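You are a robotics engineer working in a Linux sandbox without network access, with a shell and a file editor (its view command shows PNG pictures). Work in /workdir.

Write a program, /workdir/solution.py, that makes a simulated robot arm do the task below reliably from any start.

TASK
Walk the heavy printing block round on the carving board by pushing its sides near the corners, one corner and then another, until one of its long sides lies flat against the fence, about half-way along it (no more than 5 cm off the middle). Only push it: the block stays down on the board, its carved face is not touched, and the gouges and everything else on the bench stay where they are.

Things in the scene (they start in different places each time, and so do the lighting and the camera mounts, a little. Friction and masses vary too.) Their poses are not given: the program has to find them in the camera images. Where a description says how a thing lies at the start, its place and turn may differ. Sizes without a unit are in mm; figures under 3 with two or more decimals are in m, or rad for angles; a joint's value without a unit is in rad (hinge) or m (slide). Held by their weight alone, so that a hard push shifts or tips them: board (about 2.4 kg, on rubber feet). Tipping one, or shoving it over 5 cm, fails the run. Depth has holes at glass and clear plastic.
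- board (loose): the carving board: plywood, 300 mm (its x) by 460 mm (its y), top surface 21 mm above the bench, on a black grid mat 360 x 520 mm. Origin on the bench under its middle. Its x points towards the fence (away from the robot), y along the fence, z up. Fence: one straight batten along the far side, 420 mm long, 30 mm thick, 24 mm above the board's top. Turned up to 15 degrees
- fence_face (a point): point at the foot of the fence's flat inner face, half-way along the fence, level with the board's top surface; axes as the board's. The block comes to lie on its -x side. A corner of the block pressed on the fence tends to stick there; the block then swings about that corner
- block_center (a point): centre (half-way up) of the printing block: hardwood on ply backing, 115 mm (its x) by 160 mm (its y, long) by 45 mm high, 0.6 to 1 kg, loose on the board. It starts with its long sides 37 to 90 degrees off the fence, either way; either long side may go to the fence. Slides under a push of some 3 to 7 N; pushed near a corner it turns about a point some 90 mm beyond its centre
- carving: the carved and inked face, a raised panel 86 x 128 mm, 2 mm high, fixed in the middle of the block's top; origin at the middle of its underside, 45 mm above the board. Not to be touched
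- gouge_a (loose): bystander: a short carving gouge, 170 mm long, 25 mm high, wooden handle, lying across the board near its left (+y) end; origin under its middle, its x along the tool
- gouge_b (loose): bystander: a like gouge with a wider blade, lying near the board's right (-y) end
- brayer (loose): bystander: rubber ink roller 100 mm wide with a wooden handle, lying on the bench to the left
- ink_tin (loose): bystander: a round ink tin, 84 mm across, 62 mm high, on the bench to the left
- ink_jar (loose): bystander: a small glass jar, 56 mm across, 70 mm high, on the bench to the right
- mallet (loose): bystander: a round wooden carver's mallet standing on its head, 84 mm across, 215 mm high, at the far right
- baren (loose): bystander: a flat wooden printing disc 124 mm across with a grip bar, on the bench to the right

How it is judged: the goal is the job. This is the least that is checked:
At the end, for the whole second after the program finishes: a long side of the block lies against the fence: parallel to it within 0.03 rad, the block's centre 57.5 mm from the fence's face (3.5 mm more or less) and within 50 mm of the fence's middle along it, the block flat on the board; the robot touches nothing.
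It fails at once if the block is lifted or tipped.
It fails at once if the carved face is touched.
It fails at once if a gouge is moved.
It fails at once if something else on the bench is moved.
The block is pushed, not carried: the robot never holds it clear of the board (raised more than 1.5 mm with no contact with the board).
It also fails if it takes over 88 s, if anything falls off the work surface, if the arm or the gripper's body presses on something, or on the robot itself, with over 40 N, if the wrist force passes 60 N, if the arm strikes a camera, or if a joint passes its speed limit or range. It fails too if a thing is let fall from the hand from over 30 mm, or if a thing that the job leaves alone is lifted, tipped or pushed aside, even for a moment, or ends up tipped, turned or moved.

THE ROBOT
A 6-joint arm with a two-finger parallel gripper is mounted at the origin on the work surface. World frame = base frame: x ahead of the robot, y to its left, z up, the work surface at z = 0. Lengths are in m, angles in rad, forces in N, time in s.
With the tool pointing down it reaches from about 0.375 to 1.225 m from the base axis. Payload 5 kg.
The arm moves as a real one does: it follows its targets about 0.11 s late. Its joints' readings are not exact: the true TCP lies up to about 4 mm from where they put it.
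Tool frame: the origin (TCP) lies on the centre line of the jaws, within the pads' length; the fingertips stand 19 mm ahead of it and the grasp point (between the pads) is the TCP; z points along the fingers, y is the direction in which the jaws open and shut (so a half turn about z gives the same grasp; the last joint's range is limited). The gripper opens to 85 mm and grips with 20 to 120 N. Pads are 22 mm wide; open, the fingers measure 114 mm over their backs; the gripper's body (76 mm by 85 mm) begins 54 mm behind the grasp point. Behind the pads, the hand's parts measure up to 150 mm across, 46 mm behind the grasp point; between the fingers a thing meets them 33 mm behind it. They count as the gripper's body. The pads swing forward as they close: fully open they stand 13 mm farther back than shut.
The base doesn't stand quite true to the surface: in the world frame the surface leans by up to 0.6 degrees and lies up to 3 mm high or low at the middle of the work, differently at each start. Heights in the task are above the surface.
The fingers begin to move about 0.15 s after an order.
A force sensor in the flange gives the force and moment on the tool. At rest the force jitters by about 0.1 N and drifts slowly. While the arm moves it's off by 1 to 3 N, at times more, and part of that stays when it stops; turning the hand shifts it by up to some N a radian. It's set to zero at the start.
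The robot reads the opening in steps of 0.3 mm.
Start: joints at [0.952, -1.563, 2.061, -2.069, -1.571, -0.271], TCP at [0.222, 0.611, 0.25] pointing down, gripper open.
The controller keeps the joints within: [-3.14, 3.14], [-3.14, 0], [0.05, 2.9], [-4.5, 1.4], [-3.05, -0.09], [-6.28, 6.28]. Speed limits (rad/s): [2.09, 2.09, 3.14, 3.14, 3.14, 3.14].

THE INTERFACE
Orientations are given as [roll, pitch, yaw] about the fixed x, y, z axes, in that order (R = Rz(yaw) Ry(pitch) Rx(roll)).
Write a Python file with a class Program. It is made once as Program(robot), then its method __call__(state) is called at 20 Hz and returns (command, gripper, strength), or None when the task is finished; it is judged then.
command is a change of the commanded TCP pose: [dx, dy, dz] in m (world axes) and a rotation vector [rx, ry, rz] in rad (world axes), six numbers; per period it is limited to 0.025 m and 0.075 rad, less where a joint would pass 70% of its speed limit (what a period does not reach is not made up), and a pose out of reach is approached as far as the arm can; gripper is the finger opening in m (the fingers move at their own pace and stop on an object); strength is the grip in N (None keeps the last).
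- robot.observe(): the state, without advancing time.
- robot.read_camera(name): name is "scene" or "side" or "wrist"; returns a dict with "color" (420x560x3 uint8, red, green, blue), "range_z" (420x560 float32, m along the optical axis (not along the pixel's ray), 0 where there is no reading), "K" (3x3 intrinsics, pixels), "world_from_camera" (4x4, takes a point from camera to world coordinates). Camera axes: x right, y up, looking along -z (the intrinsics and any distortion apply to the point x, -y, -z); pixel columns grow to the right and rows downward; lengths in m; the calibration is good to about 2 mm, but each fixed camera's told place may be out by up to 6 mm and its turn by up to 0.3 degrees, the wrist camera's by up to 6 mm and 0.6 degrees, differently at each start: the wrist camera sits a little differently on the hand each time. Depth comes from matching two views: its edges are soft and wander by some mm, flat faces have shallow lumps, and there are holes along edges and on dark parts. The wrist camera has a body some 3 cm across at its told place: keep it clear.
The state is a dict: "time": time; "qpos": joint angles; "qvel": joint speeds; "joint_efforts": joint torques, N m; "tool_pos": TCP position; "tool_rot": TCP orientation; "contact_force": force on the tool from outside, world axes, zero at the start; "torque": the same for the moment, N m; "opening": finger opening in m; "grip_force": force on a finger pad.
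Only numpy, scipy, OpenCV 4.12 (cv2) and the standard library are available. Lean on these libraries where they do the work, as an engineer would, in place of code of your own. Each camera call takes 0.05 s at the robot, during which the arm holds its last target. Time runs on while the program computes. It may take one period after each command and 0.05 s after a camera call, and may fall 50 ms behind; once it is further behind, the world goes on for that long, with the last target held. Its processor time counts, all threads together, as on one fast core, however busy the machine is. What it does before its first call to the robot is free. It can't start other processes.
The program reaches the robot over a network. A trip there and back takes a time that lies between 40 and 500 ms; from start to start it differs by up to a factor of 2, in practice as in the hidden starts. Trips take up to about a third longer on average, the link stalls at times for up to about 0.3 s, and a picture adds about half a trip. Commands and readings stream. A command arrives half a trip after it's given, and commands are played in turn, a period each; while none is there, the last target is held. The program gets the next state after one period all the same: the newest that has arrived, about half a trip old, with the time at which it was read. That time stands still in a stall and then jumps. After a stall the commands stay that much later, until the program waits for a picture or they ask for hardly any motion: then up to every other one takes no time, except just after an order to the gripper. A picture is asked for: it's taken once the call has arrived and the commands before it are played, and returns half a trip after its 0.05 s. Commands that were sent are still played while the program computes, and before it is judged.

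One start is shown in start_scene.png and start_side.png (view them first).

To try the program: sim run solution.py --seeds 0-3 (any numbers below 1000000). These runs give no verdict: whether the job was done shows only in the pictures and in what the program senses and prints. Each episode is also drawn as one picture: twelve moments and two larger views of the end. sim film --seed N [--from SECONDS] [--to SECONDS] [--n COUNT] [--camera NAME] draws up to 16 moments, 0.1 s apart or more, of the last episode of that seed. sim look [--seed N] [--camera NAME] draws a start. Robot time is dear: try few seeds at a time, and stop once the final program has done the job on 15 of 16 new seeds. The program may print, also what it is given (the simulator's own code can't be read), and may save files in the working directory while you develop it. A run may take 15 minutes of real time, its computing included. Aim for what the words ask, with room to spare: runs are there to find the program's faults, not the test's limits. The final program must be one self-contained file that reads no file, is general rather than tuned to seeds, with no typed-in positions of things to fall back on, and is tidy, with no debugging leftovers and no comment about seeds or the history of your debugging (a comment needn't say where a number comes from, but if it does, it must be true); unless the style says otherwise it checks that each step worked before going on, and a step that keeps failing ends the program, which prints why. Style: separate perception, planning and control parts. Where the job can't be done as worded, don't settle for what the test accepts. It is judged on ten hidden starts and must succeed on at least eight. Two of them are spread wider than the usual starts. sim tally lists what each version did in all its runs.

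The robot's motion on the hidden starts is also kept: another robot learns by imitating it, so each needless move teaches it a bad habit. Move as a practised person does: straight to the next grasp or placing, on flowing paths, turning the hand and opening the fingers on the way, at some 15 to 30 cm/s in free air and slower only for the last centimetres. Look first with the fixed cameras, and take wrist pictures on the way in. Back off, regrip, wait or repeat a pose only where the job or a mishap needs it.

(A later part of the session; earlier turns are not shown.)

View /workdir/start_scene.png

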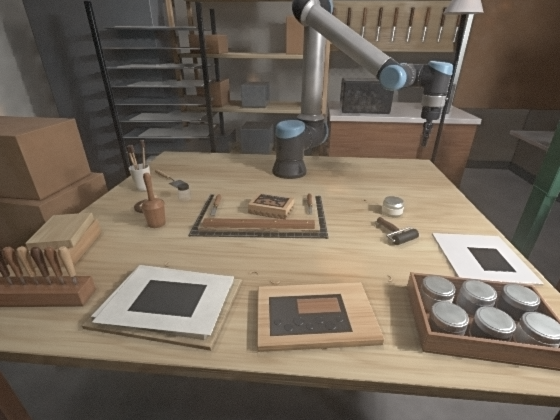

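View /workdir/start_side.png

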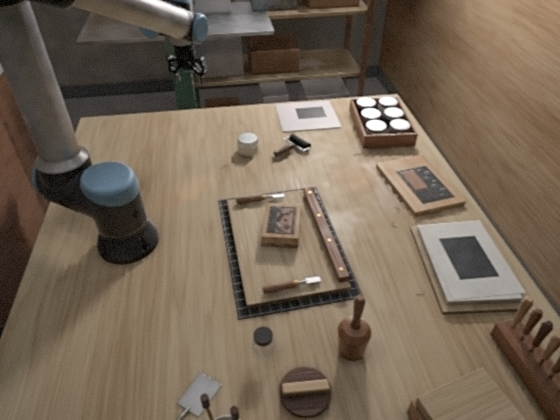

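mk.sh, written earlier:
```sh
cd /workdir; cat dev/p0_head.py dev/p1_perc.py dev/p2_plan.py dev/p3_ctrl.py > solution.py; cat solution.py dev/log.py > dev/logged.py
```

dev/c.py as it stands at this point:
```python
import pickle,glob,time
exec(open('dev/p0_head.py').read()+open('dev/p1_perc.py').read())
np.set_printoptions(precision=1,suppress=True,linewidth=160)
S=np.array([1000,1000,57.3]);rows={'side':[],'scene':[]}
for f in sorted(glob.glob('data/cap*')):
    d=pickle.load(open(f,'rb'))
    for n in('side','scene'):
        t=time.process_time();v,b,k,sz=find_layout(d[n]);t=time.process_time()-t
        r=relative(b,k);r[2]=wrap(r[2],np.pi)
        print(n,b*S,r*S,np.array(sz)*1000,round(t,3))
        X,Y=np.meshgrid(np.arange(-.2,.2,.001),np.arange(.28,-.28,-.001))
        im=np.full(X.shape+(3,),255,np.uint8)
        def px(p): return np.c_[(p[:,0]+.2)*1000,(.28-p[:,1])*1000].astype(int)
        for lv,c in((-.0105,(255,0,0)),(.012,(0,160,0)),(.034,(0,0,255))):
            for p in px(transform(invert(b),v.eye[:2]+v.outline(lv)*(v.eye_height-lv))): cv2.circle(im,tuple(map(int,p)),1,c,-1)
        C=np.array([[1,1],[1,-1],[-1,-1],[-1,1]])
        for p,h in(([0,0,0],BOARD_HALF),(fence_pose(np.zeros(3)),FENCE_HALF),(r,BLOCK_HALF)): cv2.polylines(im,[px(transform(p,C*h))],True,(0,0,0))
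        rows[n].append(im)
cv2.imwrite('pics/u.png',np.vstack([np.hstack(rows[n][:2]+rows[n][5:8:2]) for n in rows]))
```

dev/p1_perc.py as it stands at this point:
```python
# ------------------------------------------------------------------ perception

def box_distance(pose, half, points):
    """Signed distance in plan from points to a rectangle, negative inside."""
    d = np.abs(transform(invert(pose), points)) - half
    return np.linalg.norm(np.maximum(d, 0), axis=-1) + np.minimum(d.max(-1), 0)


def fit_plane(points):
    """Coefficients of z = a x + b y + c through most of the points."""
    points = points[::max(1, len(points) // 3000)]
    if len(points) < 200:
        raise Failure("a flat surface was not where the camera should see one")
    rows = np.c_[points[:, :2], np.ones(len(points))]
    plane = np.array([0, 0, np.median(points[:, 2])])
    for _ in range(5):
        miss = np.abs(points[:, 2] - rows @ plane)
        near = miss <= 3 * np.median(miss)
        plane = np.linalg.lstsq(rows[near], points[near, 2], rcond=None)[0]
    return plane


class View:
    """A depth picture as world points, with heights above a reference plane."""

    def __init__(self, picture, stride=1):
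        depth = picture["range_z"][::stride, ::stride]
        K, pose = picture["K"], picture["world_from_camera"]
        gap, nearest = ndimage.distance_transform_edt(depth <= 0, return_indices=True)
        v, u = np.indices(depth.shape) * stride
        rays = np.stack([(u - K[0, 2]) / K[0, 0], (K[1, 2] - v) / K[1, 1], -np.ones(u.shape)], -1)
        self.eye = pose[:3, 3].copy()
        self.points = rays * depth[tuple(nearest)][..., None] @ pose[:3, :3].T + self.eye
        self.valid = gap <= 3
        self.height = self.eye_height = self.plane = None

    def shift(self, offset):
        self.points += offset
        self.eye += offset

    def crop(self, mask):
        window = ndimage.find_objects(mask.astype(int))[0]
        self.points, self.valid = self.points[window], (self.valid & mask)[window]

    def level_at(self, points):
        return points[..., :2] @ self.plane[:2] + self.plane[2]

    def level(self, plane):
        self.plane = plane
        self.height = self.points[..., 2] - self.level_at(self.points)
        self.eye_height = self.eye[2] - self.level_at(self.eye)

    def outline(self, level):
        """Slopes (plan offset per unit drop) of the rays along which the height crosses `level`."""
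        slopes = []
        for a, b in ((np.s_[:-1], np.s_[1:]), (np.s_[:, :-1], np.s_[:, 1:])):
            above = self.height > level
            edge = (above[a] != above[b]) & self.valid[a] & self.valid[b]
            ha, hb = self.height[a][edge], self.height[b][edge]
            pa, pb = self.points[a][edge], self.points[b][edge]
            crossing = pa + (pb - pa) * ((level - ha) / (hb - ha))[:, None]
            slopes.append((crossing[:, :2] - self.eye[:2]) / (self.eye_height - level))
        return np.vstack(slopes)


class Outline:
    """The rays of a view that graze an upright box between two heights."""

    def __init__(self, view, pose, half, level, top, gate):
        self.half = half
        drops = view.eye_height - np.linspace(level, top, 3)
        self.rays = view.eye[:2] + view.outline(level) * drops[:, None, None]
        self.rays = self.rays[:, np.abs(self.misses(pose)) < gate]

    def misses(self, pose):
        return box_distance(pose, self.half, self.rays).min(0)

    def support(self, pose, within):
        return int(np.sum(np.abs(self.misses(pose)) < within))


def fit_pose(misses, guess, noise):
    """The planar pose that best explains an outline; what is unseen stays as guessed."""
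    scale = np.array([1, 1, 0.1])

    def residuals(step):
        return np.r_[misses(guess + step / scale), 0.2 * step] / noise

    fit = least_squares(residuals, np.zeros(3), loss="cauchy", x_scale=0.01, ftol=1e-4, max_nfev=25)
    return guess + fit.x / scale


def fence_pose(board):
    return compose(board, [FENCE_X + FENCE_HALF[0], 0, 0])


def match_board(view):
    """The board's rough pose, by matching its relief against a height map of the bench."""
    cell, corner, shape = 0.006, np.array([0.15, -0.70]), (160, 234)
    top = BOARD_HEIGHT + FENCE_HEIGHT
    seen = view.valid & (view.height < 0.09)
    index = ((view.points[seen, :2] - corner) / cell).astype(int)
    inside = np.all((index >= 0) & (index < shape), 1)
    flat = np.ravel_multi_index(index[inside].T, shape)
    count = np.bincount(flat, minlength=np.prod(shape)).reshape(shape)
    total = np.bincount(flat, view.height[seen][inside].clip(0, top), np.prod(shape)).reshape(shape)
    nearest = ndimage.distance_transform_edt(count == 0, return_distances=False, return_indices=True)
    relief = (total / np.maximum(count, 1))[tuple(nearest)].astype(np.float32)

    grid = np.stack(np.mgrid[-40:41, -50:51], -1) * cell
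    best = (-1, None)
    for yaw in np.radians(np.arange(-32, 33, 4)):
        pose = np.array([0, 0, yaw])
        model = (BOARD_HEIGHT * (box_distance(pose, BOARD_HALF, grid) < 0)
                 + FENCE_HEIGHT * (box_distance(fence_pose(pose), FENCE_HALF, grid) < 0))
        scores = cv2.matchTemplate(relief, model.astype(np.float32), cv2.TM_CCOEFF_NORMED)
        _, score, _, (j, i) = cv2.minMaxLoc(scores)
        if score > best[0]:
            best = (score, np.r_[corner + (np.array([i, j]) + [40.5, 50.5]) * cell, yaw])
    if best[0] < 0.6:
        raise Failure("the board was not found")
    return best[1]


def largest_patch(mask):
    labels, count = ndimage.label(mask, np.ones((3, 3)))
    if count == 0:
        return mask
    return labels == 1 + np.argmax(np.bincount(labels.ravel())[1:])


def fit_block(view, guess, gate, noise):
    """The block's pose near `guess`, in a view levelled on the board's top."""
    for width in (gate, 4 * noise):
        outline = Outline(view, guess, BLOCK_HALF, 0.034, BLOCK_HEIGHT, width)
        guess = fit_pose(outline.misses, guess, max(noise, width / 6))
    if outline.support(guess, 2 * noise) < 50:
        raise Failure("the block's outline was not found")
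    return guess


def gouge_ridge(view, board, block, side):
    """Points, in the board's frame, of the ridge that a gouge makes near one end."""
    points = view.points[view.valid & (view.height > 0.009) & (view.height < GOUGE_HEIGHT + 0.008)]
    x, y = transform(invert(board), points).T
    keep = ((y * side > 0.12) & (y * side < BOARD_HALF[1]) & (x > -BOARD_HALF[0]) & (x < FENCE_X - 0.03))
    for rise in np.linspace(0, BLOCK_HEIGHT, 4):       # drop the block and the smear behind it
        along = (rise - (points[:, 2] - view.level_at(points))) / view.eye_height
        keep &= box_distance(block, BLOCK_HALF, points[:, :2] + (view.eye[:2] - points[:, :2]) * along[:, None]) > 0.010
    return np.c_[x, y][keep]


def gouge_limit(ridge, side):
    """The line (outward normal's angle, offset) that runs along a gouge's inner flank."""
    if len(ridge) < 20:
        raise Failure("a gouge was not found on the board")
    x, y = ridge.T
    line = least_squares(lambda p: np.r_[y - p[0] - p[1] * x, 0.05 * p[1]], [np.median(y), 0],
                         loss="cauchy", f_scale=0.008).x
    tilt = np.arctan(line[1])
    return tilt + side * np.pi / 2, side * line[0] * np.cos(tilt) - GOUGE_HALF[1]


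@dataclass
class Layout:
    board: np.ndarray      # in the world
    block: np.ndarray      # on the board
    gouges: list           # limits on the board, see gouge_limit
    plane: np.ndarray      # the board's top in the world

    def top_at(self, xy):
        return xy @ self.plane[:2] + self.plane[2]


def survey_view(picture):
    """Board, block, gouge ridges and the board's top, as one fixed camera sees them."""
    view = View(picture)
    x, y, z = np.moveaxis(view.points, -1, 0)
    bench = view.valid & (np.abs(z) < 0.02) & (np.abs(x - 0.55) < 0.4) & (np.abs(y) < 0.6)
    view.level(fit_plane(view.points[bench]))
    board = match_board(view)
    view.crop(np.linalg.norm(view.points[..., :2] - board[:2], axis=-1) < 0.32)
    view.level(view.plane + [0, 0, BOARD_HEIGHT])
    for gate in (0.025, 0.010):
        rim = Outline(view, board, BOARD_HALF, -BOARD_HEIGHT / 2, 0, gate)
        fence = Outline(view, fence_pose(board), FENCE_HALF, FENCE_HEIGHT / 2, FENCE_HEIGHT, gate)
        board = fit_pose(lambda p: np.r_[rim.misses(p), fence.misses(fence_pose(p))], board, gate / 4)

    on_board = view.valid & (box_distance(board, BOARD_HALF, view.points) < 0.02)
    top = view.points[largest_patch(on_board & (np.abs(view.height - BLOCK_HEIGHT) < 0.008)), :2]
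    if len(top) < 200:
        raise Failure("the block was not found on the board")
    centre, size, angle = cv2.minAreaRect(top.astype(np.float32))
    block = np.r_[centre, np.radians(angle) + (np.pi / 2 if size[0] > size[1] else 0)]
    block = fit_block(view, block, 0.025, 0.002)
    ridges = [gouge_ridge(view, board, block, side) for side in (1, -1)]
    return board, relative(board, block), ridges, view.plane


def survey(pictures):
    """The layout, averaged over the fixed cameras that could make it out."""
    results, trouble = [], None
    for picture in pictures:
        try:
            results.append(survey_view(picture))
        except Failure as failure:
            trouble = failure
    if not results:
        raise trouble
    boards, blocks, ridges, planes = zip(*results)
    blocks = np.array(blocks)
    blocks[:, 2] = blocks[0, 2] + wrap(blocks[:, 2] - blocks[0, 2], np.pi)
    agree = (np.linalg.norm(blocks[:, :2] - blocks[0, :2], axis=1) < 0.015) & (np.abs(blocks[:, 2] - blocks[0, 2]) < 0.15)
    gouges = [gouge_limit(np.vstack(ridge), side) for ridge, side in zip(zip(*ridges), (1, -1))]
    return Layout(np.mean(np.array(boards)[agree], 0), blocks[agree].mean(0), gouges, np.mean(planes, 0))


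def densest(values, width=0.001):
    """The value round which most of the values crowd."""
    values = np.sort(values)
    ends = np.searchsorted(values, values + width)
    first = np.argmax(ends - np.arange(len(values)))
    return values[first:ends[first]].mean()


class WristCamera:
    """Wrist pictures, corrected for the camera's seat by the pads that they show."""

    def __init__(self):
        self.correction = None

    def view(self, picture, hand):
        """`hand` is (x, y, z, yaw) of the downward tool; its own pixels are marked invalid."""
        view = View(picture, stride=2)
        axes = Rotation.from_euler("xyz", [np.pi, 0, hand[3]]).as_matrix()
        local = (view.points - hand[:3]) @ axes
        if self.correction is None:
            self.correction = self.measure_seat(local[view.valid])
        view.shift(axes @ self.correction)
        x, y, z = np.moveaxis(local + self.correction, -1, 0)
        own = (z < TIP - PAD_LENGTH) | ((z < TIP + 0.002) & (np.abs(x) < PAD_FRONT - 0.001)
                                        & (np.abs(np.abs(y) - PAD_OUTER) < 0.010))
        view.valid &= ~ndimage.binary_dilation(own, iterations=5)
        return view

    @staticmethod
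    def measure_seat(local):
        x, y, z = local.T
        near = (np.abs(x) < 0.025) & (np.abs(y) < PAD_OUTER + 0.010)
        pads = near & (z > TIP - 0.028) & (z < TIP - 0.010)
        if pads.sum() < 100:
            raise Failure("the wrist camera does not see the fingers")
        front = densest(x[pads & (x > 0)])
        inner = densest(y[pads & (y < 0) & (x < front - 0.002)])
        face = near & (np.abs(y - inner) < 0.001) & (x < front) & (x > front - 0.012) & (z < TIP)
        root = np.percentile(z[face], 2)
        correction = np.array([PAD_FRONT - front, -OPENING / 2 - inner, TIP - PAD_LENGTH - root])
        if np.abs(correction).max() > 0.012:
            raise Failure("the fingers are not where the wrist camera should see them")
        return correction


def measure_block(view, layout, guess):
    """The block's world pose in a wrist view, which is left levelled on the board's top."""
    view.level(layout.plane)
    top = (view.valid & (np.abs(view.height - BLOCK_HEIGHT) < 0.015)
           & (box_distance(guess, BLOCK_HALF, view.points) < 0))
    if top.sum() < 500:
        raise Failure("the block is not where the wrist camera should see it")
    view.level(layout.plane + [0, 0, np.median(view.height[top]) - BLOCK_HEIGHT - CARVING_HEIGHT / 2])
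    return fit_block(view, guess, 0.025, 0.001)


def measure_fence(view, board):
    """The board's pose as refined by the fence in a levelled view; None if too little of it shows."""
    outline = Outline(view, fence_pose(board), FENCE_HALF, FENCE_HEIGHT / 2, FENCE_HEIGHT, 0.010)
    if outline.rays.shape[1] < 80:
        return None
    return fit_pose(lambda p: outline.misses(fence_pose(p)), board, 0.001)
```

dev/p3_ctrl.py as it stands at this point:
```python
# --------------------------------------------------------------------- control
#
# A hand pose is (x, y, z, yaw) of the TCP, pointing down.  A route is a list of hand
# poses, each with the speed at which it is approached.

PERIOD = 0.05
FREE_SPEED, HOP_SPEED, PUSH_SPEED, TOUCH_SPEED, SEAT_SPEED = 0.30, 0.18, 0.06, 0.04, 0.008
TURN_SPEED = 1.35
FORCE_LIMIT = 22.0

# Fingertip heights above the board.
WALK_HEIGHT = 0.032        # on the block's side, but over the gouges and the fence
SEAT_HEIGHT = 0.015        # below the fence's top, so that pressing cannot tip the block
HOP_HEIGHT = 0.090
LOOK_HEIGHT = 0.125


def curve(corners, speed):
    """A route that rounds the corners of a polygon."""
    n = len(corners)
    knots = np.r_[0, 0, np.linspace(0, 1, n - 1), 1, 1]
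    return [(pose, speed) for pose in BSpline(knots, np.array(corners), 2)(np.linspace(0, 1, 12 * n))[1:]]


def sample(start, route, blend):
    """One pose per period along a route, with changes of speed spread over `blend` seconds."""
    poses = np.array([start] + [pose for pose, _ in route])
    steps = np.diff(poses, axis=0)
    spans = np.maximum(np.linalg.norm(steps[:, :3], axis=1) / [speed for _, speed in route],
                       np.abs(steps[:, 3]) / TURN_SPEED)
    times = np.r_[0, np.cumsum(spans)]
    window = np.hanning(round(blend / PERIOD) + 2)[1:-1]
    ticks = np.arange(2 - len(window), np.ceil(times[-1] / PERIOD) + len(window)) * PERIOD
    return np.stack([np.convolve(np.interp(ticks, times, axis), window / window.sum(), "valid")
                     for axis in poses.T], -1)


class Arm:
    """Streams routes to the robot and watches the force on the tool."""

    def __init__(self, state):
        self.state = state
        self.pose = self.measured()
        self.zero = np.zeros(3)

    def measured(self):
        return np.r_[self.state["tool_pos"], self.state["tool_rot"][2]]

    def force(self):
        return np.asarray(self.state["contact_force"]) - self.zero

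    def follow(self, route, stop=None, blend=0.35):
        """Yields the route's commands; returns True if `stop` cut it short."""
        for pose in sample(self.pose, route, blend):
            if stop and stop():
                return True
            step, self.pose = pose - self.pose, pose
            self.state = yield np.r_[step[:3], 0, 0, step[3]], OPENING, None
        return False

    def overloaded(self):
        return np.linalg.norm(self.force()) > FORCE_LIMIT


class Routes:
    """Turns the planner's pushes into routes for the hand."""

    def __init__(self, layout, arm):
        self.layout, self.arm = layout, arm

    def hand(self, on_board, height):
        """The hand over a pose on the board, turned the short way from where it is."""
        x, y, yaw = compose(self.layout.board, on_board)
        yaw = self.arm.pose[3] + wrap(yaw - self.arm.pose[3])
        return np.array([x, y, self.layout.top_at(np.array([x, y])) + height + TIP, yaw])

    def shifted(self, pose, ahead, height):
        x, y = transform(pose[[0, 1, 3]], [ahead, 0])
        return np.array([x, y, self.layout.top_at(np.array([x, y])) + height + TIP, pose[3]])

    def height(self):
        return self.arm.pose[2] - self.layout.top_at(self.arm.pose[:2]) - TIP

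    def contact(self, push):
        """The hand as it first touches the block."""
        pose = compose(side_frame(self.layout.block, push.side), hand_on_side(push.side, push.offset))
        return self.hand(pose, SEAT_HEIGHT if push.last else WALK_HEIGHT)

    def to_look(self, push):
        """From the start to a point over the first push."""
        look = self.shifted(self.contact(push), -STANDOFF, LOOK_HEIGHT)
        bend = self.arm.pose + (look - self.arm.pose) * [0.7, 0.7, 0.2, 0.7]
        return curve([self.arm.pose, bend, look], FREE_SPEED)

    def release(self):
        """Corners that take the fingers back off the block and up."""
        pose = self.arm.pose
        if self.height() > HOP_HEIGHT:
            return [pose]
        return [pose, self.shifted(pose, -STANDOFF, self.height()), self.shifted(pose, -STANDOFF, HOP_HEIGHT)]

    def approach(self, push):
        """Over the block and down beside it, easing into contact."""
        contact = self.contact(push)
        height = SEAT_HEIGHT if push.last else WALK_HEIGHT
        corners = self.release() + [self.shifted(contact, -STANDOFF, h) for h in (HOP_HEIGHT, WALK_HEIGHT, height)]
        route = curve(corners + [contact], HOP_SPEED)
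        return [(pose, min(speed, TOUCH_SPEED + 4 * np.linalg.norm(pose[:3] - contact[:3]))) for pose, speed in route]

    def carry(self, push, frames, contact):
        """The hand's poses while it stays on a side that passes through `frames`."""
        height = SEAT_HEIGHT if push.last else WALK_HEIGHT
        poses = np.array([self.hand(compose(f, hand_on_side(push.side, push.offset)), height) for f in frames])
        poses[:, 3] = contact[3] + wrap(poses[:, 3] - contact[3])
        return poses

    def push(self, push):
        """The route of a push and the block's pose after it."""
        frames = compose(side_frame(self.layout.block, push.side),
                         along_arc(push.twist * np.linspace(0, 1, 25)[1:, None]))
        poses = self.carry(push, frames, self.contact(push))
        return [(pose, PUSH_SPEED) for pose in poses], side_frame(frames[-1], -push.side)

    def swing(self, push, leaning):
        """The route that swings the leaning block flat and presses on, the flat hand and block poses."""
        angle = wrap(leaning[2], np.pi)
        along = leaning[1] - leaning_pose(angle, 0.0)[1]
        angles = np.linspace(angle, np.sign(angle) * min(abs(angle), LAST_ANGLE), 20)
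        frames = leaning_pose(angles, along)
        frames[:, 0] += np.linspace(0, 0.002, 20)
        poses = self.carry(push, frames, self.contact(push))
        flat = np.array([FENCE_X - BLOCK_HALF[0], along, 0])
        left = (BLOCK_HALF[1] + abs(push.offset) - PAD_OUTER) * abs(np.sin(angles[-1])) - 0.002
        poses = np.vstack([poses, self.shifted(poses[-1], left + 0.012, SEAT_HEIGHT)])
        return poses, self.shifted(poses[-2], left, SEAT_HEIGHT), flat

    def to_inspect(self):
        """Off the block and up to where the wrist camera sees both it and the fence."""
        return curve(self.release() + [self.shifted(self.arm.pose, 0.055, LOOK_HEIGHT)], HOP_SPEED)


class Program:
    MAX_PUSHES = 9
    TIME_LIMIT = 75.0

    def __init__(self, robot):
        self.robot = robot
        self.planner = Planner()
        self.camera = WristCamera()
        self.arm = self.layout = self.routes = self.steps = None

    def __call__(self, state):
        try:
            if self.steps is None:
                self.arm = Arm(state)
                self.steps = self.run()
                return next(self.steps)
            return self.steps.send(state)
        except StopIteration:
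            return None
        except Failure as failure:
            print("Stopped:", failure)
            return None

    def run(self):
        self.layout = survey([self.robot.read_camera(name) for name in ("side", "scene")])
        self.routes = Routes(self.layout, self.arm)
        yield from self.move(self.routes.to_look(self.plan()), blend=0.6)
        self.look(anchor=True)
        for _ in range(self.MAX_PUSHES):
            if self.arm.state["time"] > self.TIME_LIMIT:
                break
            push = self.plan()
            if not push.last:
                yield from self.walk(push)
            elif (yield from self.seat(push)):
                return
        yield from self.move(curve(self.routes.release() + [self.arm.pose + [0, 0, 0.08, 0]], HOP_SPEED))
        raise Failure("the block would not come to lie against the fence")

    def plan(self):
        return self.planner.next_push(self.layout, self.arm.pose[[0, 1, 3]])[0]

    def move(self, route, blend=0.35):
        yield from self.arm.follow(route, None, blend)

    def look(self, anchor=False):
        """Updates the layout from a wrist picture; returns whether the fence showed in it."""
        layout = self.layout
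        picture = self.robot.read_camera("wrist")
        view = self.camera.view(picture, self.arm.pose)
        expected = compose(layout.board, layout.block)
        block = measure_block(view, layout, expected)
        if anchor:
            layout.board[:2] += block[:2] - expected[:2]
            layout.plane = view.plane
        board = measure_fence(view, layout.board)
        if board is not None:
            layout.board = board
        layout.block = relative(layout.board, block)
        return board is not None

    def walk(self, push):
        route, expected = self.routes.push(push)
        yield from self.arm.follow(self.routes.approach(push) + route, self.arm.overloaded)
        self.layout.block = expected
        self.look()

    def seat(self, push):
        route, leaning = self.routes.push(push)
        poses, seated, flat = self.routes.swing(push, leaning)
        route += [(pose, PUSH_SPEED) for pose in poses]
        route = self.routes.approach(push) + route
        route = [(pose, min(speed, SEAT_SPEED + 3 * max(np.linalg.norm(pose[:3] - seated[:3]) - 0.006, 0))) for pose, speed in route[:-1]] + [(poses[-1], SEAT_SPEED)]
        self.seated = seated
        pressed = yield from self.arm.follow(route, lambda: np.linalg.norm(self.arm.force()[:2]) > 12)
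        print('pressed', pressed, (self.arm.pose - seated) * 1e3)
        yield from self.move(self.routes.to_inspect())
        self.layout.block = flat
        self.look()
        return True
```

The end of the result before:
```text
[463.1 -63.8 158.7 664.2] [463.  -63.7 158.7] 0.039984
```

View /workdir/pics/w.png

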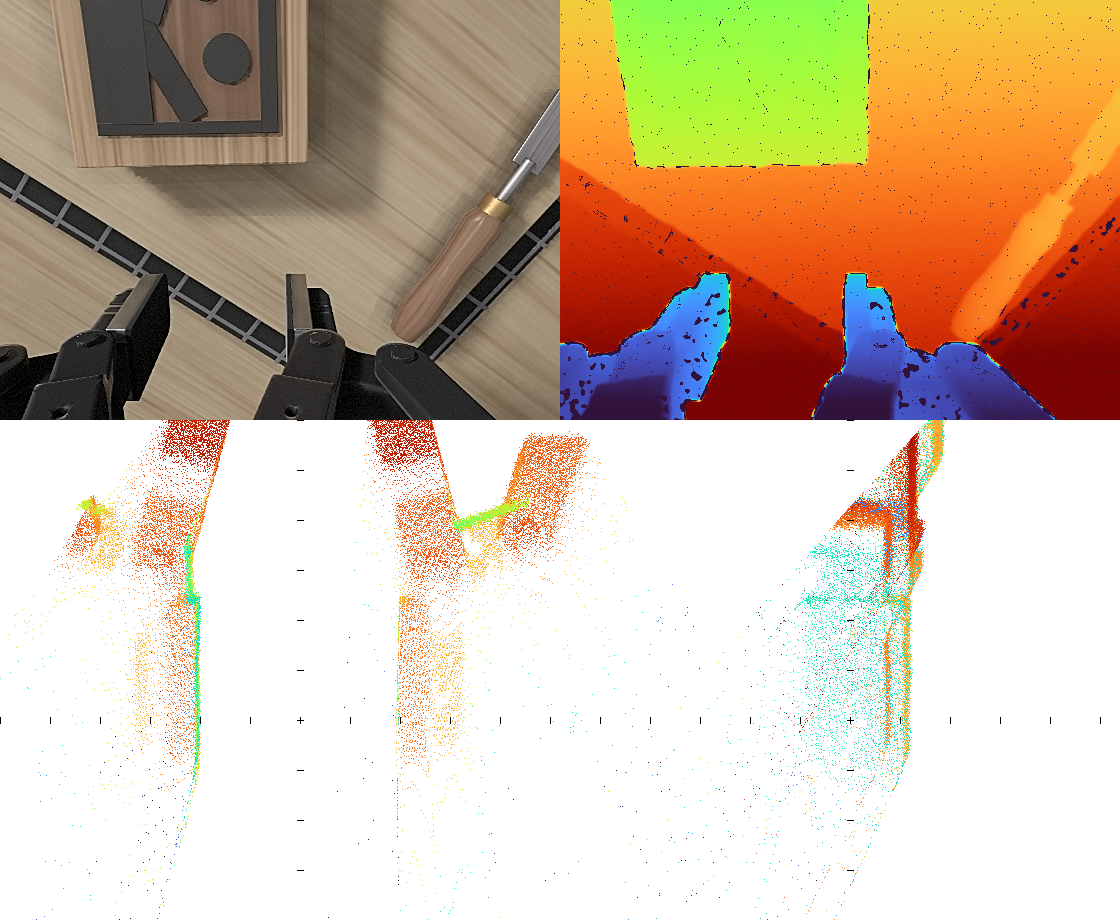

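```bash
cd /workdir; cat > dev/f.py <<'E'
import pickle,glob,time,sys
exec(open('solution.py').read())
log,pics=pickle.load(open('data/run_329463.pkl','rb'))
n,w,hand,L,o=pics[2]
view=View(w,2);axes = Rotation.from_euler("xyz", [np.pi, 0, hand[3]]).as_matrix()
local = ((view.points - hand[:3]) @ axes)[view.valid]
x, y, z = local.T
near = (np.abs(x) < 0.025) & (np.abs(y) < PAD_OUTER + 0.010)
pads = near & (z > TIP - 0.028) & (z < TIP - 0.010)
front = densest(x[pads & (x > 0)])
inner = densest(y[pads & (y < 0) & (x < front - 0.002)])
face = near & (np.abs(y - inner) < 0.001) & (x < front) & (x > front - 0.012) & (z < TIP)
print(front,inner,np.sort(z[face])[:60].round(4),face.sum())
E
python3 dev/f.py
```

```text
0.01135922707506414 -0.020525097648611722 [-0.0424 -0.0418 -0.0417 -0.0415 -0.0413 -0.0402 -0.0401 -0.04   -0.0395
 -0.0387 -0.0387 -0.0386 -0.0383 -0.0381 -0.0376 -0.0376 -0.0368 -0.0368
 -0.0364 -0.036  -0.036  -0.0357 -0.0354 -0.0354 -0.0353 -0.0349 -0.034
 -0.0334 -0.0333 -0.0333 -0.0332 -0.0326 -0.0322 -0.0322 -0.0319 -0.0306
 -0.0297 -0.0297 -0.0292 -0.0292 -0.0285 -0.0282 -0.0282 -0.0278 -0.0272
 -0.0266 -0.0264 -0.0263 -0.0261 -0.0251 -0.025  -0.0249 -0.0248 -0.0248
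 -0.0248 -0.0247 -0.0246 -0.0246 -0.0245 -0.0245] 460
```

```bash
cd /workdir; cat > dev/f.py <<'E'
import pickle,glob,time,sys
exec(open('solution.py').read())
log,pics=pickle.load(open('data/run_329463.pkl','rb'))
n,w,hand,L,o=pics[2]
items=[(w,hand,.04,.017)]
for f in sorted(glob.glob('data/cap*')):
    d=pickle.load(open(f,'rb'));s=d['state'];items.append((d['wrist'],np.r_[s['tool_pos'],s['tool_rot'][2]],.0854,.006))
for w,hand,op,tip in items:
    view=View(w,1);axes = Rotation.from_euler("xyz", [np.pi, 0, hand[3]]).as_matrix()
    loc=(view.points - hand[:3]) @ axes;eye=(view.eye-hand[:3])@axes
    x, y, z = loc[w['range_z']>0].T
    near = (np.abs(x) < 0.025) & (np.abs(y) < op/2 + 0.017)
    pads = near & (z > tip - 0.028) & (z < tip - 0.010)
    front = densest(x[pads & (x > 0)])
    inner = densest(y[pads & (y < 0) & (x < front - 0.002)])
    led=near&(y<inner-.0005)&(y>inner-.005)&(x<front-.001)&(abs(z-(tip-.0375))<.012)
    root=densest(z[led])
    ray=loc-eye;hit=eye+ray*((front-eye[0])/ray[...,0])[...,None]
    m=(abs(hit[...,1]-(inner+op+.003))<.0012)&(abs(hit[...,2]-tip)<.015)
    g=w['color'].astype(float).mean(-1)
    zz=hit[...,2][m];on=(loc[...,2][m]<.06)
    prof=[g[m][(zz>root+a/1e3)&(zz<root+(a+1)/1e3)].mean().round() for a in range(32,43)]
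    print(np.round(np.array([front,inner+op/2,root-(tip-.0375),np.percentile(zz[on],99)-root])*1e3,1),led.sum(),np.array(prof))
E
python3 dev/f.py 2>/dev/null
```

```text
[11.4 -0.5 -3.7 33.3] 1133 [ 85.  75. 163. 156. 153. 152. 151. 152. 151. 150. 151.]
[ 7.4  2.3 -3.5 35. ] 642 [ 76.  72.  93. 110. 108. 106. 106. 107. 107. 107. 108.]
[ 8.3 -3.5 -2.6 34.9] 579 [ 79.  70.  97. 113. 109. 108. 108. 108. 108. 106. 107.]
[11.   0.6 -4.  34.3] 745 [ 78.  71. 115. 111. 111. 113. 111. 113. 111. 113. 111.]
[ 6.1  1.   0.  32.9] 813 [ 64. 116. 111. 109. 109. 108. 107. 108. 108. 107. 107.]
[11.3  0.1  4.  34.2] 568 [ 76.  66. 113. 118. 116. 115. 115. 117. 115. 116. 116.]
[14.8  1.8  1.5 33.2] 435 [ 81. 135. 123. 120. 120. 120. 120. 120. 122. 121. 120.]
[10.5  2.2 -5.5 34.3] 814 [ 73.  65. 114. 104. 104. 106. 106. 106. 107. 108. 109.]
[10.5 -1.3 -2.7 34. ] 782 [ 80.  72. 116. 117. 116. 114. 116. 115. 116. 115. 116.]
```

```bash
cd /workdir; python3 - <<'E'
s=open('dev/p1_perc.py').read()
a=s.index('        view = View(picture, stride=2)\n');b=s.index('        view.shift(')
s=s[:a]+'''        axes = Rotation.from_euler("xyz", [np.pi, 0, hand[3]]).as_matrix()
        if self.correction is None:
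            self.correction = self.measure_seat((View(picture).points[picture["range_z"] > 0] - hand[:3]) @ axes)
        view = View(picture, stride=2)
        local = (view.points - hand[:3]) @ axes
'''+s[b:]
a=s.index('        x, y, z = local.T\n');b=s.index('        if np.abs(correction).max()')
s=s[:a]+'''        """The shift that puts the pads' front, one inner face and the ledge at its root where they are."""
        x, y, z = local[np.abs(local[:, :2]).max(1) < PAD_OUTER + 0.010].T
        pads = (z > TIP - 0.028) & (z < TIP - 0.010)
        front = densest(x[pads & (x > 0)])
        behind = x < front - 0.002
        inner = densest(y[pads & behind & (y < 0)])
        root = densest(z[behind & (y < inner - 0.0005) & (y > inner - 0.005) & (np.abs(z - TIP + PAD_LENGTH) < 0.011)])
        correction = np.array([PAD_FRONT - front, -OPENING / 2 - inner, TIP - PAD_LENGTH - root])
'''+s[b:]
s=s.replace('''    values = np.sort(values)
''','''    if len(values) < 50:
        raise Failure("the wrist camera does not see the fingers")
    values = np.sort(values)
''')
open('dev/p1_perc.py','w').write(s)
E
sed -i 's/WALK_HEIGHT = 0.032/WALK_HEIGHT = 0.031/' dev/p3_ctrl.py; sh dev/mk.sh; sim run dev/logged.py --seeds 3-3
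```

```text
seed 3: ran (14.46 s, 0.52 s of it while the program computed)
  peaks (forces smoothed over 0.04 s; joint_speed as a share of its limit): {'wrist_N': 52.15, 'joint_speed': 0.48}
  printed:
    t0.0 plan from [-14.6   2.4 -52.2] side 3 [36.  -5.  16.4] off -19  cpu 0.02
       look exp [-14.6   2.4 -52.2] got [-14.6   2.4 -52.9] dboard [ 1.1 10.1  0. ] fence False clear [36.1 36.9 79.4 96.5] cpu 0.11 [-0.5  0.7  3.7]
    t4.0 plan from [-14.6   2.4 -52.9] side 3 [36.  -5.  16.4] off -19  cpu 0.01
       look exp [ 14.2  24.4 -36.5] got [ 12.9  24.6 -36.6] dboard [0. 0. 0.] fence False clear [ 13.2  69.1  53.  107.5] cpu 0.04 
    t6.3 plan from [ 12.9  24.6 -36.6] side 2 [45.4 -6.8 28.6] off -41 LAST cpu 0.00
    pressed True [-0.5  0.  -0.   0. ]
       look exp [62.5 -7.5  0. ] got [63.2  0.4 -0.1] dboard [-4.8  0.1  0.3] fence True clear [ -0.8 155.5  95.   88.4] cpu 0.05 
    run_329463 t 12.7
seed 3 drawn, picture: /workdir/pics/film_10_3.png
1 run
```

View /workdir/pics/film_10_3.png

```bash
cd /workdir; cat > dev/g.py <<'E'
import pickle,sys,numpy as np,cv2
np.set_printoptions(precision=1,suppress=True,linewidth=160)
log,pics=pickle.load(open('data/%s.pkl'%sys.argv[1],'rb'))
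t0,t1=float(sys.argv[2]),float(sys.argv[3]);step=int(sys.argv[4]) if len(sys.argv)>4 else 1
for r in log[(log[:,0]>=t0)&(log[:,0]<=t1)][::step]:
    c,s=np.cos(r[8]),np.sin(r[8]);F=r[9:12]
    print('%.2f'%r[0],r[1:5]*[1e3,1e3,1e3,57.3],r[5:9]*[1e3,1e3,1e3,57.3],'F',np.array([c*F[0]+s*F[1],-s*F[0]+c*F[1],F[2]]),'Mz %.3f'%r[14])
ims=[p[1]['color'][...,::-1] for p in pics[2:]]
while len(ims)%3: ims.append(ims[0]*0)
cv2.imwrite('pics/w.png',np.vstack([np.hstack(ims[i:i+3]) for i in range(0,len(ims),3)]))
E
python3 dev/g.py run_329463 4 9.6 3;python3 dev/g.py run_329463 9.6 11.6
```

View /workdir/pics/w.png

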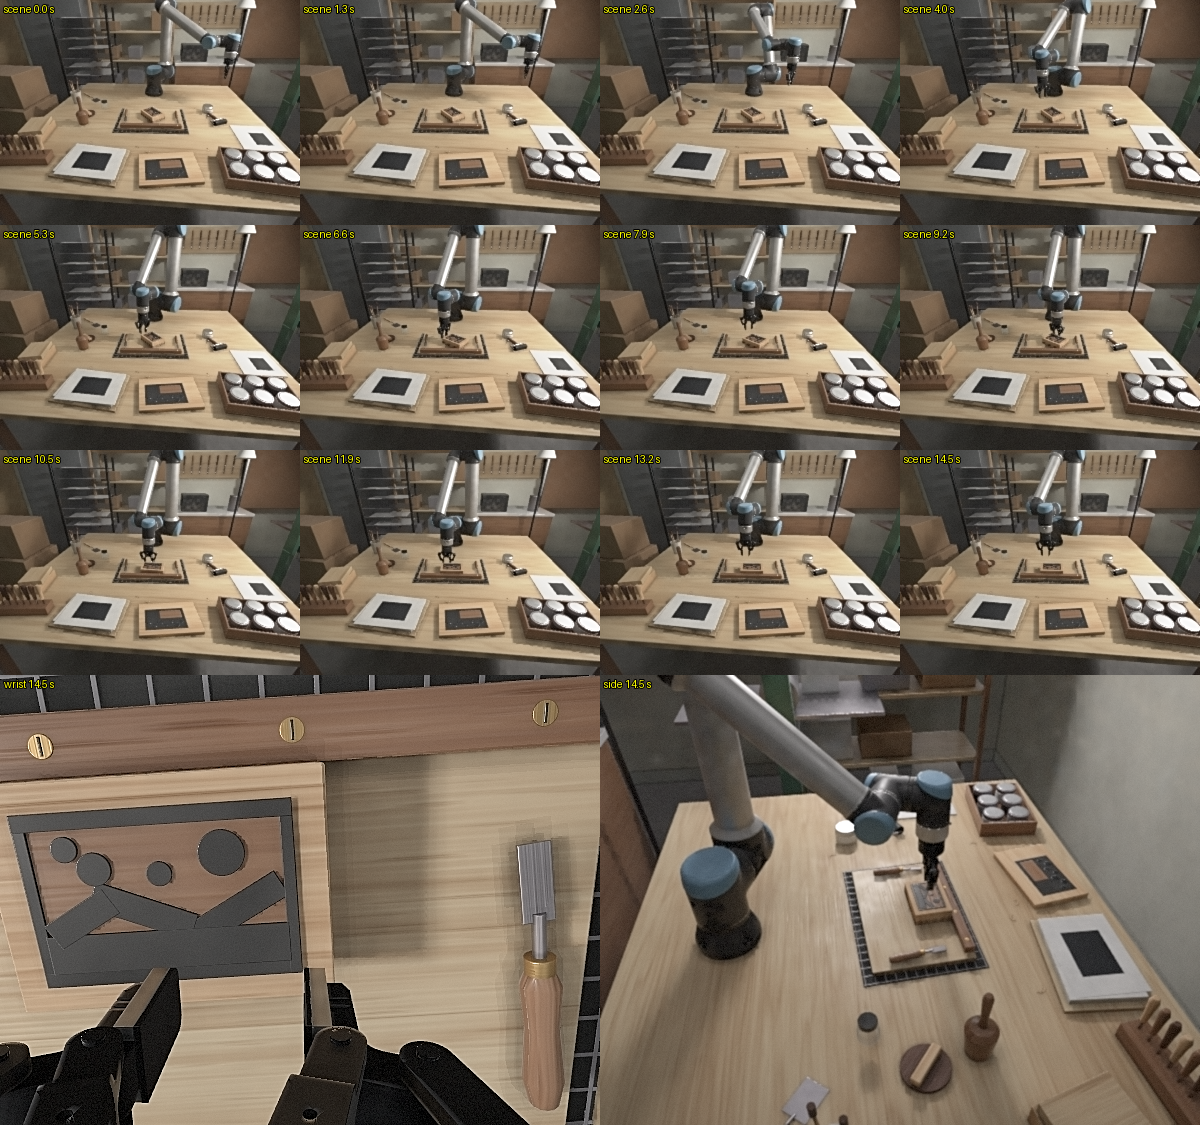

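```text
4.39 [464.6 -65.4 157.   39.9] [464.6 -65.9 158.7  39.9] F [-0.3 -0.9  0.1] Mz -0.005
4.55 [464.5 -61.2 141.   39.6] [464.6 -65.9 158.7  39.9] F [-0.2 -0.7  0. ] Mz -0.005
4.70 [464.4 -56.5 114.9  39.3] [464.8 -65.3 156.5  39.9] F [-0.1 -0.9  1.8] Mz -0.007
4.83 [464.3 -55.   90.3  39.2] [464.7 -62.4 145.3  39.7] F [ 0.  -0.  -0.5] Mz -0.009
4.98 [464.9 -54.5  72.8  39.2] [464.7 -58.2 124.2  39.4] F [-0.4 -0.6 -0.4] Mz -0.004
5.14 [469.7 -50.6  66.3  39.3] [464.5 -55.5  97.6  39.3] F [-0.1 -1.2  0. ] Mz -0.005
5.29 [476.6 -46.6  66.1  40. ] [464.7 -54.7  77.9  39.2] F [-0.2 -1.8 -1.3] Mz -0.016
5.43 [485.  -45.4  66.2  42.4] [467.6 -52.   68.2  39.2] F [-0.6 -1.1 -0. ] Mz -0.011
5.60 [493.9 -44.3  66.3  45.2] [474.8 -47.5  66.1  39.8] F [-0.7 -1.  -0.3] Mz -0.012
5.74 [502.8 -42.8  66.4  48.1] [482.3 -45.8  66.2  41.6] F [-3.1  0.2  1.5] Mz 0.004
5.90 [511.6 -40.8  66.5  50.9] [491.6 -44.7  66.3  44.5] F [-3.8  1.1  0.9] Mz -0.001
6.04 [520.1 -38.5  66.6  53.7] [500.  -43.4  66.3  47.2] F [-4.2 -0.3  1.5] Mz 0.002
6.19 [525.3 -36.9  66.6  55.5] [508.8 -41.5  66.5  50.1] F [-3.3 -0.7  1. ] Mz -0.007
6.35 [525.7 -36.8  66.7  55.6] [517.9 -39.2  66.6  53. ] F [-2.3  0.9 -0. ] Mz 0.003
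6.80 [523.1 -40.6  69.4  55.6] [525.8 -36.8  66.6  55.6] F [-3.6 -0.   1.5] Mz -0.009
6.96 [519.  -46.6  83.4  55.6] [525.7 -37.   66.7  55.6] F [0.2 0.1 0. ] Mz -0.000
7.11 [516.1 -44.1 105.   52.3] [523.3 -40.2  69.3  55.6] F [ 0.7 -0.9 -1.4] Mz -0.007
7.26 [510.7 -31.9 118.5  42.2] [519.4 -45.5  81.5  55.5] F [-0.7 -0.9 -2. ] Mz -0.007
7.40 [504.5 -17.7 123.2  30.6] [516.9 -44.8  99.9  53. ] F [-0.9 -1.  -1.6] Mz 0.003
7.55 [498.2  -3.5 124.8  19. ] [513.5 -37.6 113.9  46.9] F [-0.6 -2.4 -1.6] Mz -0.007
7.69 [492.   10.6 125.    7.4] [508.8 -27.3 120.1  38.4] F [-1.5 -1.9 -0.9] Mz -0.010
7.84 [485.8  24.8 124.   -4.2] [502.7 -13.4 123.7  27.1] F [-2.1 -3.3  0.2] Mz -0.019
7.99 [479.5  39.  120.9 -15.8] [496.4   0.8 124.9  15.5] F [-1.2 -2.3  0.2] Mz -0.023
8.16 [473.5  52.8 112.4 -27.1] [489.5  16.6 124.7   2.6] F [-0.2 -3.4 -0.3] Mz -0.020
8.31 [469.9  61.   92.1 -33.8] [483.3  30.7 122.8  -9. ] F [ 0.4 -3.1  0.8] Mz -0.028
8.46 [469.5  61.9  69.1 -34.5] [477.1  44.8 117.9 -20.5] F [ 1.6 -3.   1. ] Mz -0.026
8.61 [472.2  60.   54.6 -34.5] [472.1  56.6 104.3 -30.1] F [ 1.7 -2.7  0.6] Mz -0.031
8.75 [478.5  55.4  50.4 -34.4] [470.   61.2  83.3 -33.9] F [ 1.1 -2.8 -0.7] Mz -0.022
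8.91 [483.3  49.   50.1 -32.5] [470.4  61.2  62.6 -34.5] F [ 1.5 -3.4 -1.1] Mz -0.029
9.05 [487.4  41.1  50.2 -29.2] [474.4  58.4  52.9 -34.5] F [ 0.7 -2.1 -1.3] Mz -0.026
9.21 [492.   33.4  50.2 -25.9] [480.4  52.9  50.3 -33.6] F [-1.3 -3.3  1.6] Mz -0.074
9.36 [497.   25.9  50.3 -22.6] [484.8  45.8  50.1 -31.1] F [-2.4 -2.7  3.2] Mz 0.022
9.51 [502.4  18.7  50.3 -19.3] [489.2  38.   50.1 -27.8] F [-0.6 -2.3  2.3] Mz 0.005
9.66 [508.2  11.9  50.4 -15.9] [493.9  30.4  50.2 -24.5] F [-1.8 -2.5  1.6] Mz 0.004
9.71 [510.3   9.7  50.4 -14.8] [495.6  27.9  50.2 -23.4] F [-2.  -2.9  1.4] Mz 0.002
9.76 [512.3   7.5  50.5 -13.7] [497.3  25.4  50.2 -22.3] F [-1.5 -2.   1.9] Mz 0.010
9.81 [514.5   5.4  50.5 -12.6] [499.1  23.   50.2 -21.2] F [-1.6 -2.3  0.8] Mz 0.006
9.86 [516.6   3.3  50.5 -11.5] [500.9  20.6  50.2 -20.1] F [-1.8 -2.7  0.7] Mz 0.001
9.89 [518.8   1.3  50.5 -10.4] [502.1  19.1  50.3 -19.3] F [-1.1 -2.6  0.8] Mz 0.000
9.96 [521.   -0.7  50.6  -9.3] [504.6  16.   50.3 -17.9] F [-1.5 -2.8 -0. ] Mz -0.001
10.00 [523.1  -2.5  50.6  -8.3] [506.3  14.1  50.3 -16.9] F [-2.9 -3.4  0.3] Mz 0.028
10.06 [525.1  -4.2  50.6  -7.3] [508.5  11.4  50.3 -15.7] F [-6.9 -4.1  5.2] Mz 0.104
10.08 [526.9  -5.8  50.6  -6.5] [509.4  10.3  50.3 -15.1] F [-6.6 -4.6  5.1] Mz 0.113
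10.14 [528.5  -7.2  50.6  -5.8] [511.8   7.8  50.3 -13.8] F [-6.8 -4.6  4.4] Mz 0.096
10.20 [529.8  -8.4  50.7  -5.2] [514.3   5.3  50.3 -12.5] F [-5.1 -4.2  3.2] Mz 0.075
10.26 [531.   -9.6  50.7  -4.7] [516.8   2.9  50.4 -11.2] F [-3.3 -4.6  2.5] Mz 0.070
10.29 [532.  -10.6  50.7  -4.2] [518.3   1.6  50.4 -10.5] F [-3.2 -4.6  2.2] Mz 0.063
10.35 [532.9 -11.4  50.7  -3.9] [520.8  -0.7  50.4  -9.3] F [-3.6 -3.3  0.5] Mz 0.058
10.38 [533.7 -12.2  50.7  -3.5] [522.2  -1.9  50.4  -8.6] F [-3.2 -2.2  0.4] Mz 0.056
10.45 [534.3 -12.8  50.7  -3.3] [524.8  -4.2  50.5  -7.4] F [-3.2 -2.9 -0.3] Mz 0.047
10.50 [534.9 -13.4  50.7  -3. ] [526.6  -5.7  50.5  -6.5] F [-3.1 -2.4  0.9] Mz 0.045
10.54 [535.4 -13.8  50.7  -2.8] [527.9  -6.8  50.5  -5.9] F [-1.8 -1.7  0.5] Mz 0.043
10.59 [535.9 -14.2  50.7  -2.6] [529.3  -8.1  50.5  -5.3] F [-2.  -2.  -0.8] Mz 0.034
10.65 [536.3 -14.6  50.7  -2.5] [530.7  -9.4  50.5  -4.7] F [-2.5 -1.8 -1.9] Mz 0.038
10.71 [536.6 -14.9  50.7  -2.3] [531.9 -10.6  50.5  -4.2] F [-0.9 -1.7 -0.9] Mz 0.030
10.76 [536.9 -15.2  50.7  -2.2] [532.8 -11.4  50.5  -3.8] F [-1.4 -1.4 -1.7] Mz 0.036
10.81 [537.2 -15.5  50.7  -2.1] [533.5 -12.1  50.5  -3.5] F [-1.7 -1.2 -1. ] Mz 0.038
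10.86 [537.5 -15.8  50.7  -2. ] [534.2 -12.8  50.6  -3.2] F [-1.1 -1.1 -0.9] Mz 0.037
10.91 [537.8 -16.   50.7  -1.9] [534.8 -13.3  50.6  -3. ] F [-1.4 -1.7 -0.6] Mz 0.032
10.95 [538.1 -16.3  50.8  -1.7] [535.2 -13.7  50.6  -2.8] F [-1.6 -1.  -1.2] Mz 0.036
11.00 [538.4 -16.5  50.8  -1.6] [535.6 -14.1  50.6  -2.7] F [-0.8 -1.5 -1. ] Mz 0.036
11.06 [538.7 -16.8  50.8  -1.5] [536.1 -14.5  50.6  -2.5] F [-1.9 -1.2 -0.5] Mz 0.033
11.08 [539.1 -16.9  50.8  -1.5] [536.2 -14.7  50.6  -2.4] F [-1.1 -1.  -1.5] Mz 0.031
11.08 [539.4 -17.   50.8  -1.4] [536.2 -14.7  50.6  -2.4] F [-1.1 -1.  -1.5] Mz 0.031
11.21 [539.8 -17.1  50.8  -1.4] [537.  -15.4  50.6  -2.1] F [-1.1 -1.2 -0.9] Mz 0.035
11.25 [540.2 -17.1  50.8  -1.4] [537.3 -15.7  50.6  -2. ] F [-2.  -1.1 -1. ] Mz 0.036
11.29 [540.6 -17.1  50.8  -1.4] [537.6 -15.9  50.6  -1.9] F [-1.9 -1.3 -1.1] Mz 0.043
11.36 [541.  -17.1  50.8  -1.4] [537.9 -16.2  50.6  -1.7] F [-1.8 -1.4 -1. ] Mz 0.031
11.40 [541.4 -17.1  50.8  -1.4] [538.2 -16.4  50.6  -1.6] F [-1.6 -1.4 -1.3] Mz 0.032
11.45 [541.8 -17.1  50.8  -1.4] [538.5 -16.6  50.6  -1.5] F [-2.4 -1.4 -1. ] Mz 0.035
11.51 [542.2 -17.1  50.8  -1.4] [538.8 -16.8  50.6  -1.5] F [-6.4 -1.   1.3] Mz 0.150
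11.56 [541.9 -17.1  50.9  -1.4] [539.  -16.8  50.5  -1.4] F [-12.2  -0.6   8. ] Mz 0.293
```

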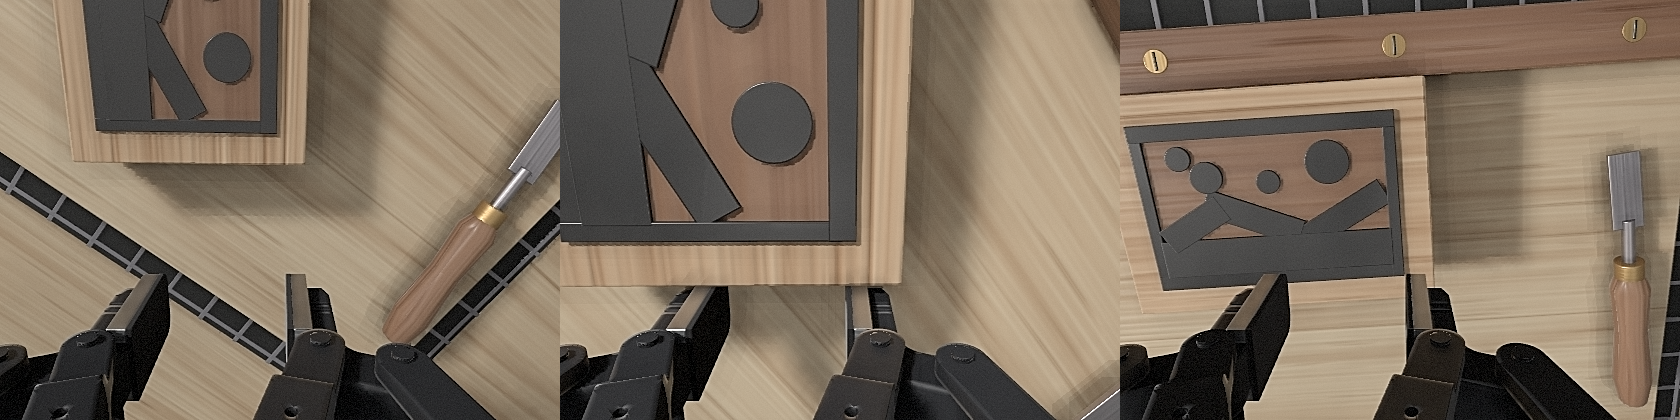

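```bash
cd /workdir; sed -i 's/precision=1/precision=2/' dev/g.py; python3 dev/g.py run_329463 11.3 12.4; sim tally
```

```text
11.36 [541.02 -17.11  50.79  -1.39] [537.94 -16.23  50.58  -1.71] F [-1.75 -1.37 -1.04] Mz 0.031
11.40 [541.42 -17.12  50.79  -1.39] [538.2  -16.43  50.58  -1.62] F [-1.57 -1.39 -1.32] Mz 0.032
11.45 [541.82 -17.13  50.79  -1.39] [538.52 -16.64  50.59  -1.54] F [-2.38 -1.36 -1.01] Mz 0.035
11.51 [542.22 -17.14  50.8   -1.39] [538.84 -16.8   50.55  -1.46] F [-6.35 -0.98  1.34] Mz 0.150
11.56 [541.93 -17.14  50.94  -1.39] [538.99 -16.77  50.47  -1.42] F [-12.21  -0.58   8.  ] Mz 0.293
11.61 [540.84 -17.11  51.74  -1.39] [539.12 -16.75  50.39  -1.39] F [-18.92  -0.04  15.72] Mz 0.454
11.64 [538.67 -17.06  53.93  -1.39] [539.22 -16.74  50.35  -1.38] F [-23.78  -0.24  20.56] Mz 0.566
11.71 [535.71 -16.99  58.09  -1.39] [539.4  -16.73  50.29  -1.38] F [-33.54  -0.22  30.84] Mz 0.765
11.75 [532.68 -16.91  64.3   -1.39] [539.51 -16.71  50.25  -1.37] F [-39.47  -1.47  36.38] Mz 0.899
11.81 [530.38 -16.86  72.11  -1.39] [539.87 -16.72  50.27  -1.37] F [-33.26  -1.26  30.26] Mz 0.740
11.86 [529.34 -16.83  80.73  -1.39] [540.35 -16.77  50.35  -1.37] F [-28.82  -1.54  24.71] Mz 0.674
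11.89 [529.64 -16.84  89.54  -1.39] [540.4  -16.78  50.4   -1.37] F [-26.24  -1.46  20.76] Mz 0.618
11.94 [531.21 -16.88  98.16  -1.39] [540.06 -16.83  50.73  -1.38] F [-7.98 -2.08 -3.72] Mz 0.175
12.01 [534.08 -16.95 106.42  -1.39] [539.11 -16.96  52.86  -1.39] F [ 1.5 -2.6 -2. ] Mz -0.014
12.05 [538.19 -17.05 114.17  -1.39] [537.57 -17.01  55.41  -1.4 ] F [ 0.93 -2.99 -2.2 ] Mz -0.020
12.10 [543.35 -17.17 121.36  -1.39] [535.02 -16.95  59.88  -1.4 ] F [ 0.21 -2.94 -1.11] Mz -0.016
12.16 [549.31 -17.32 127.98  -1.39] [532.22 -16.86  67.16  -1.4 ] F [ 0.34 -2.87 -1.61] Mz -0.023
12.20 [555.84 -17.47 134.08  -1.39] [530.84 -16.81  73.41  -1.4 ] F [-0.9  -2.93 -0.94] Mz -0.016
12.23 [562.79 -17.64 139.73  -1.39] [530.28 -16.81  78.83  -1.4 ] F [-0.58 -3.41 -0.1 ] Mz -0.017
12.29 [570.06 -17.82 144.99  -1.39] [530.55 -16.76  88.66  -1.39] F [-1.06 -2.    0.37] Mz -0.018
12.35 [577.43 -18.   149.85  -1.39] [532.5  -16.86  98.48  -1.39] F [-0.1  -2.08 -0.56] Mz -0.020
12.40 [584.36 -18.17 154.1   -1.39] [535.49 -16.97 106.6   -1.39] F [-0.07 -2.25  0.52] Mz -0.020
version 1, dev/cap.py: 1 runs, on seeds 0; peak wrist force 0 N, highest fall 0 mm, largest shift of a thing to be left alone 0 mm
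version 2, dev/cap.py: 7 runs, on seeds 1-7; peak wrist force 0 N, highest fall 0 mm, largest shift of a thing to be left alone 0 mm
version 3, dev/logged.py: 1 runs, on seeds 3; peak wrist force 1 N, highest fall 0 mm, largest shift of a thing to be left alone 0 mm
version 4, dev/logged.py: 1 runs, on seeds 3; peak wrist force 52 N, highest fall 0 mm, largest shift of a thing to be left alone 1 mm
The program as it stands hasn't run.
```

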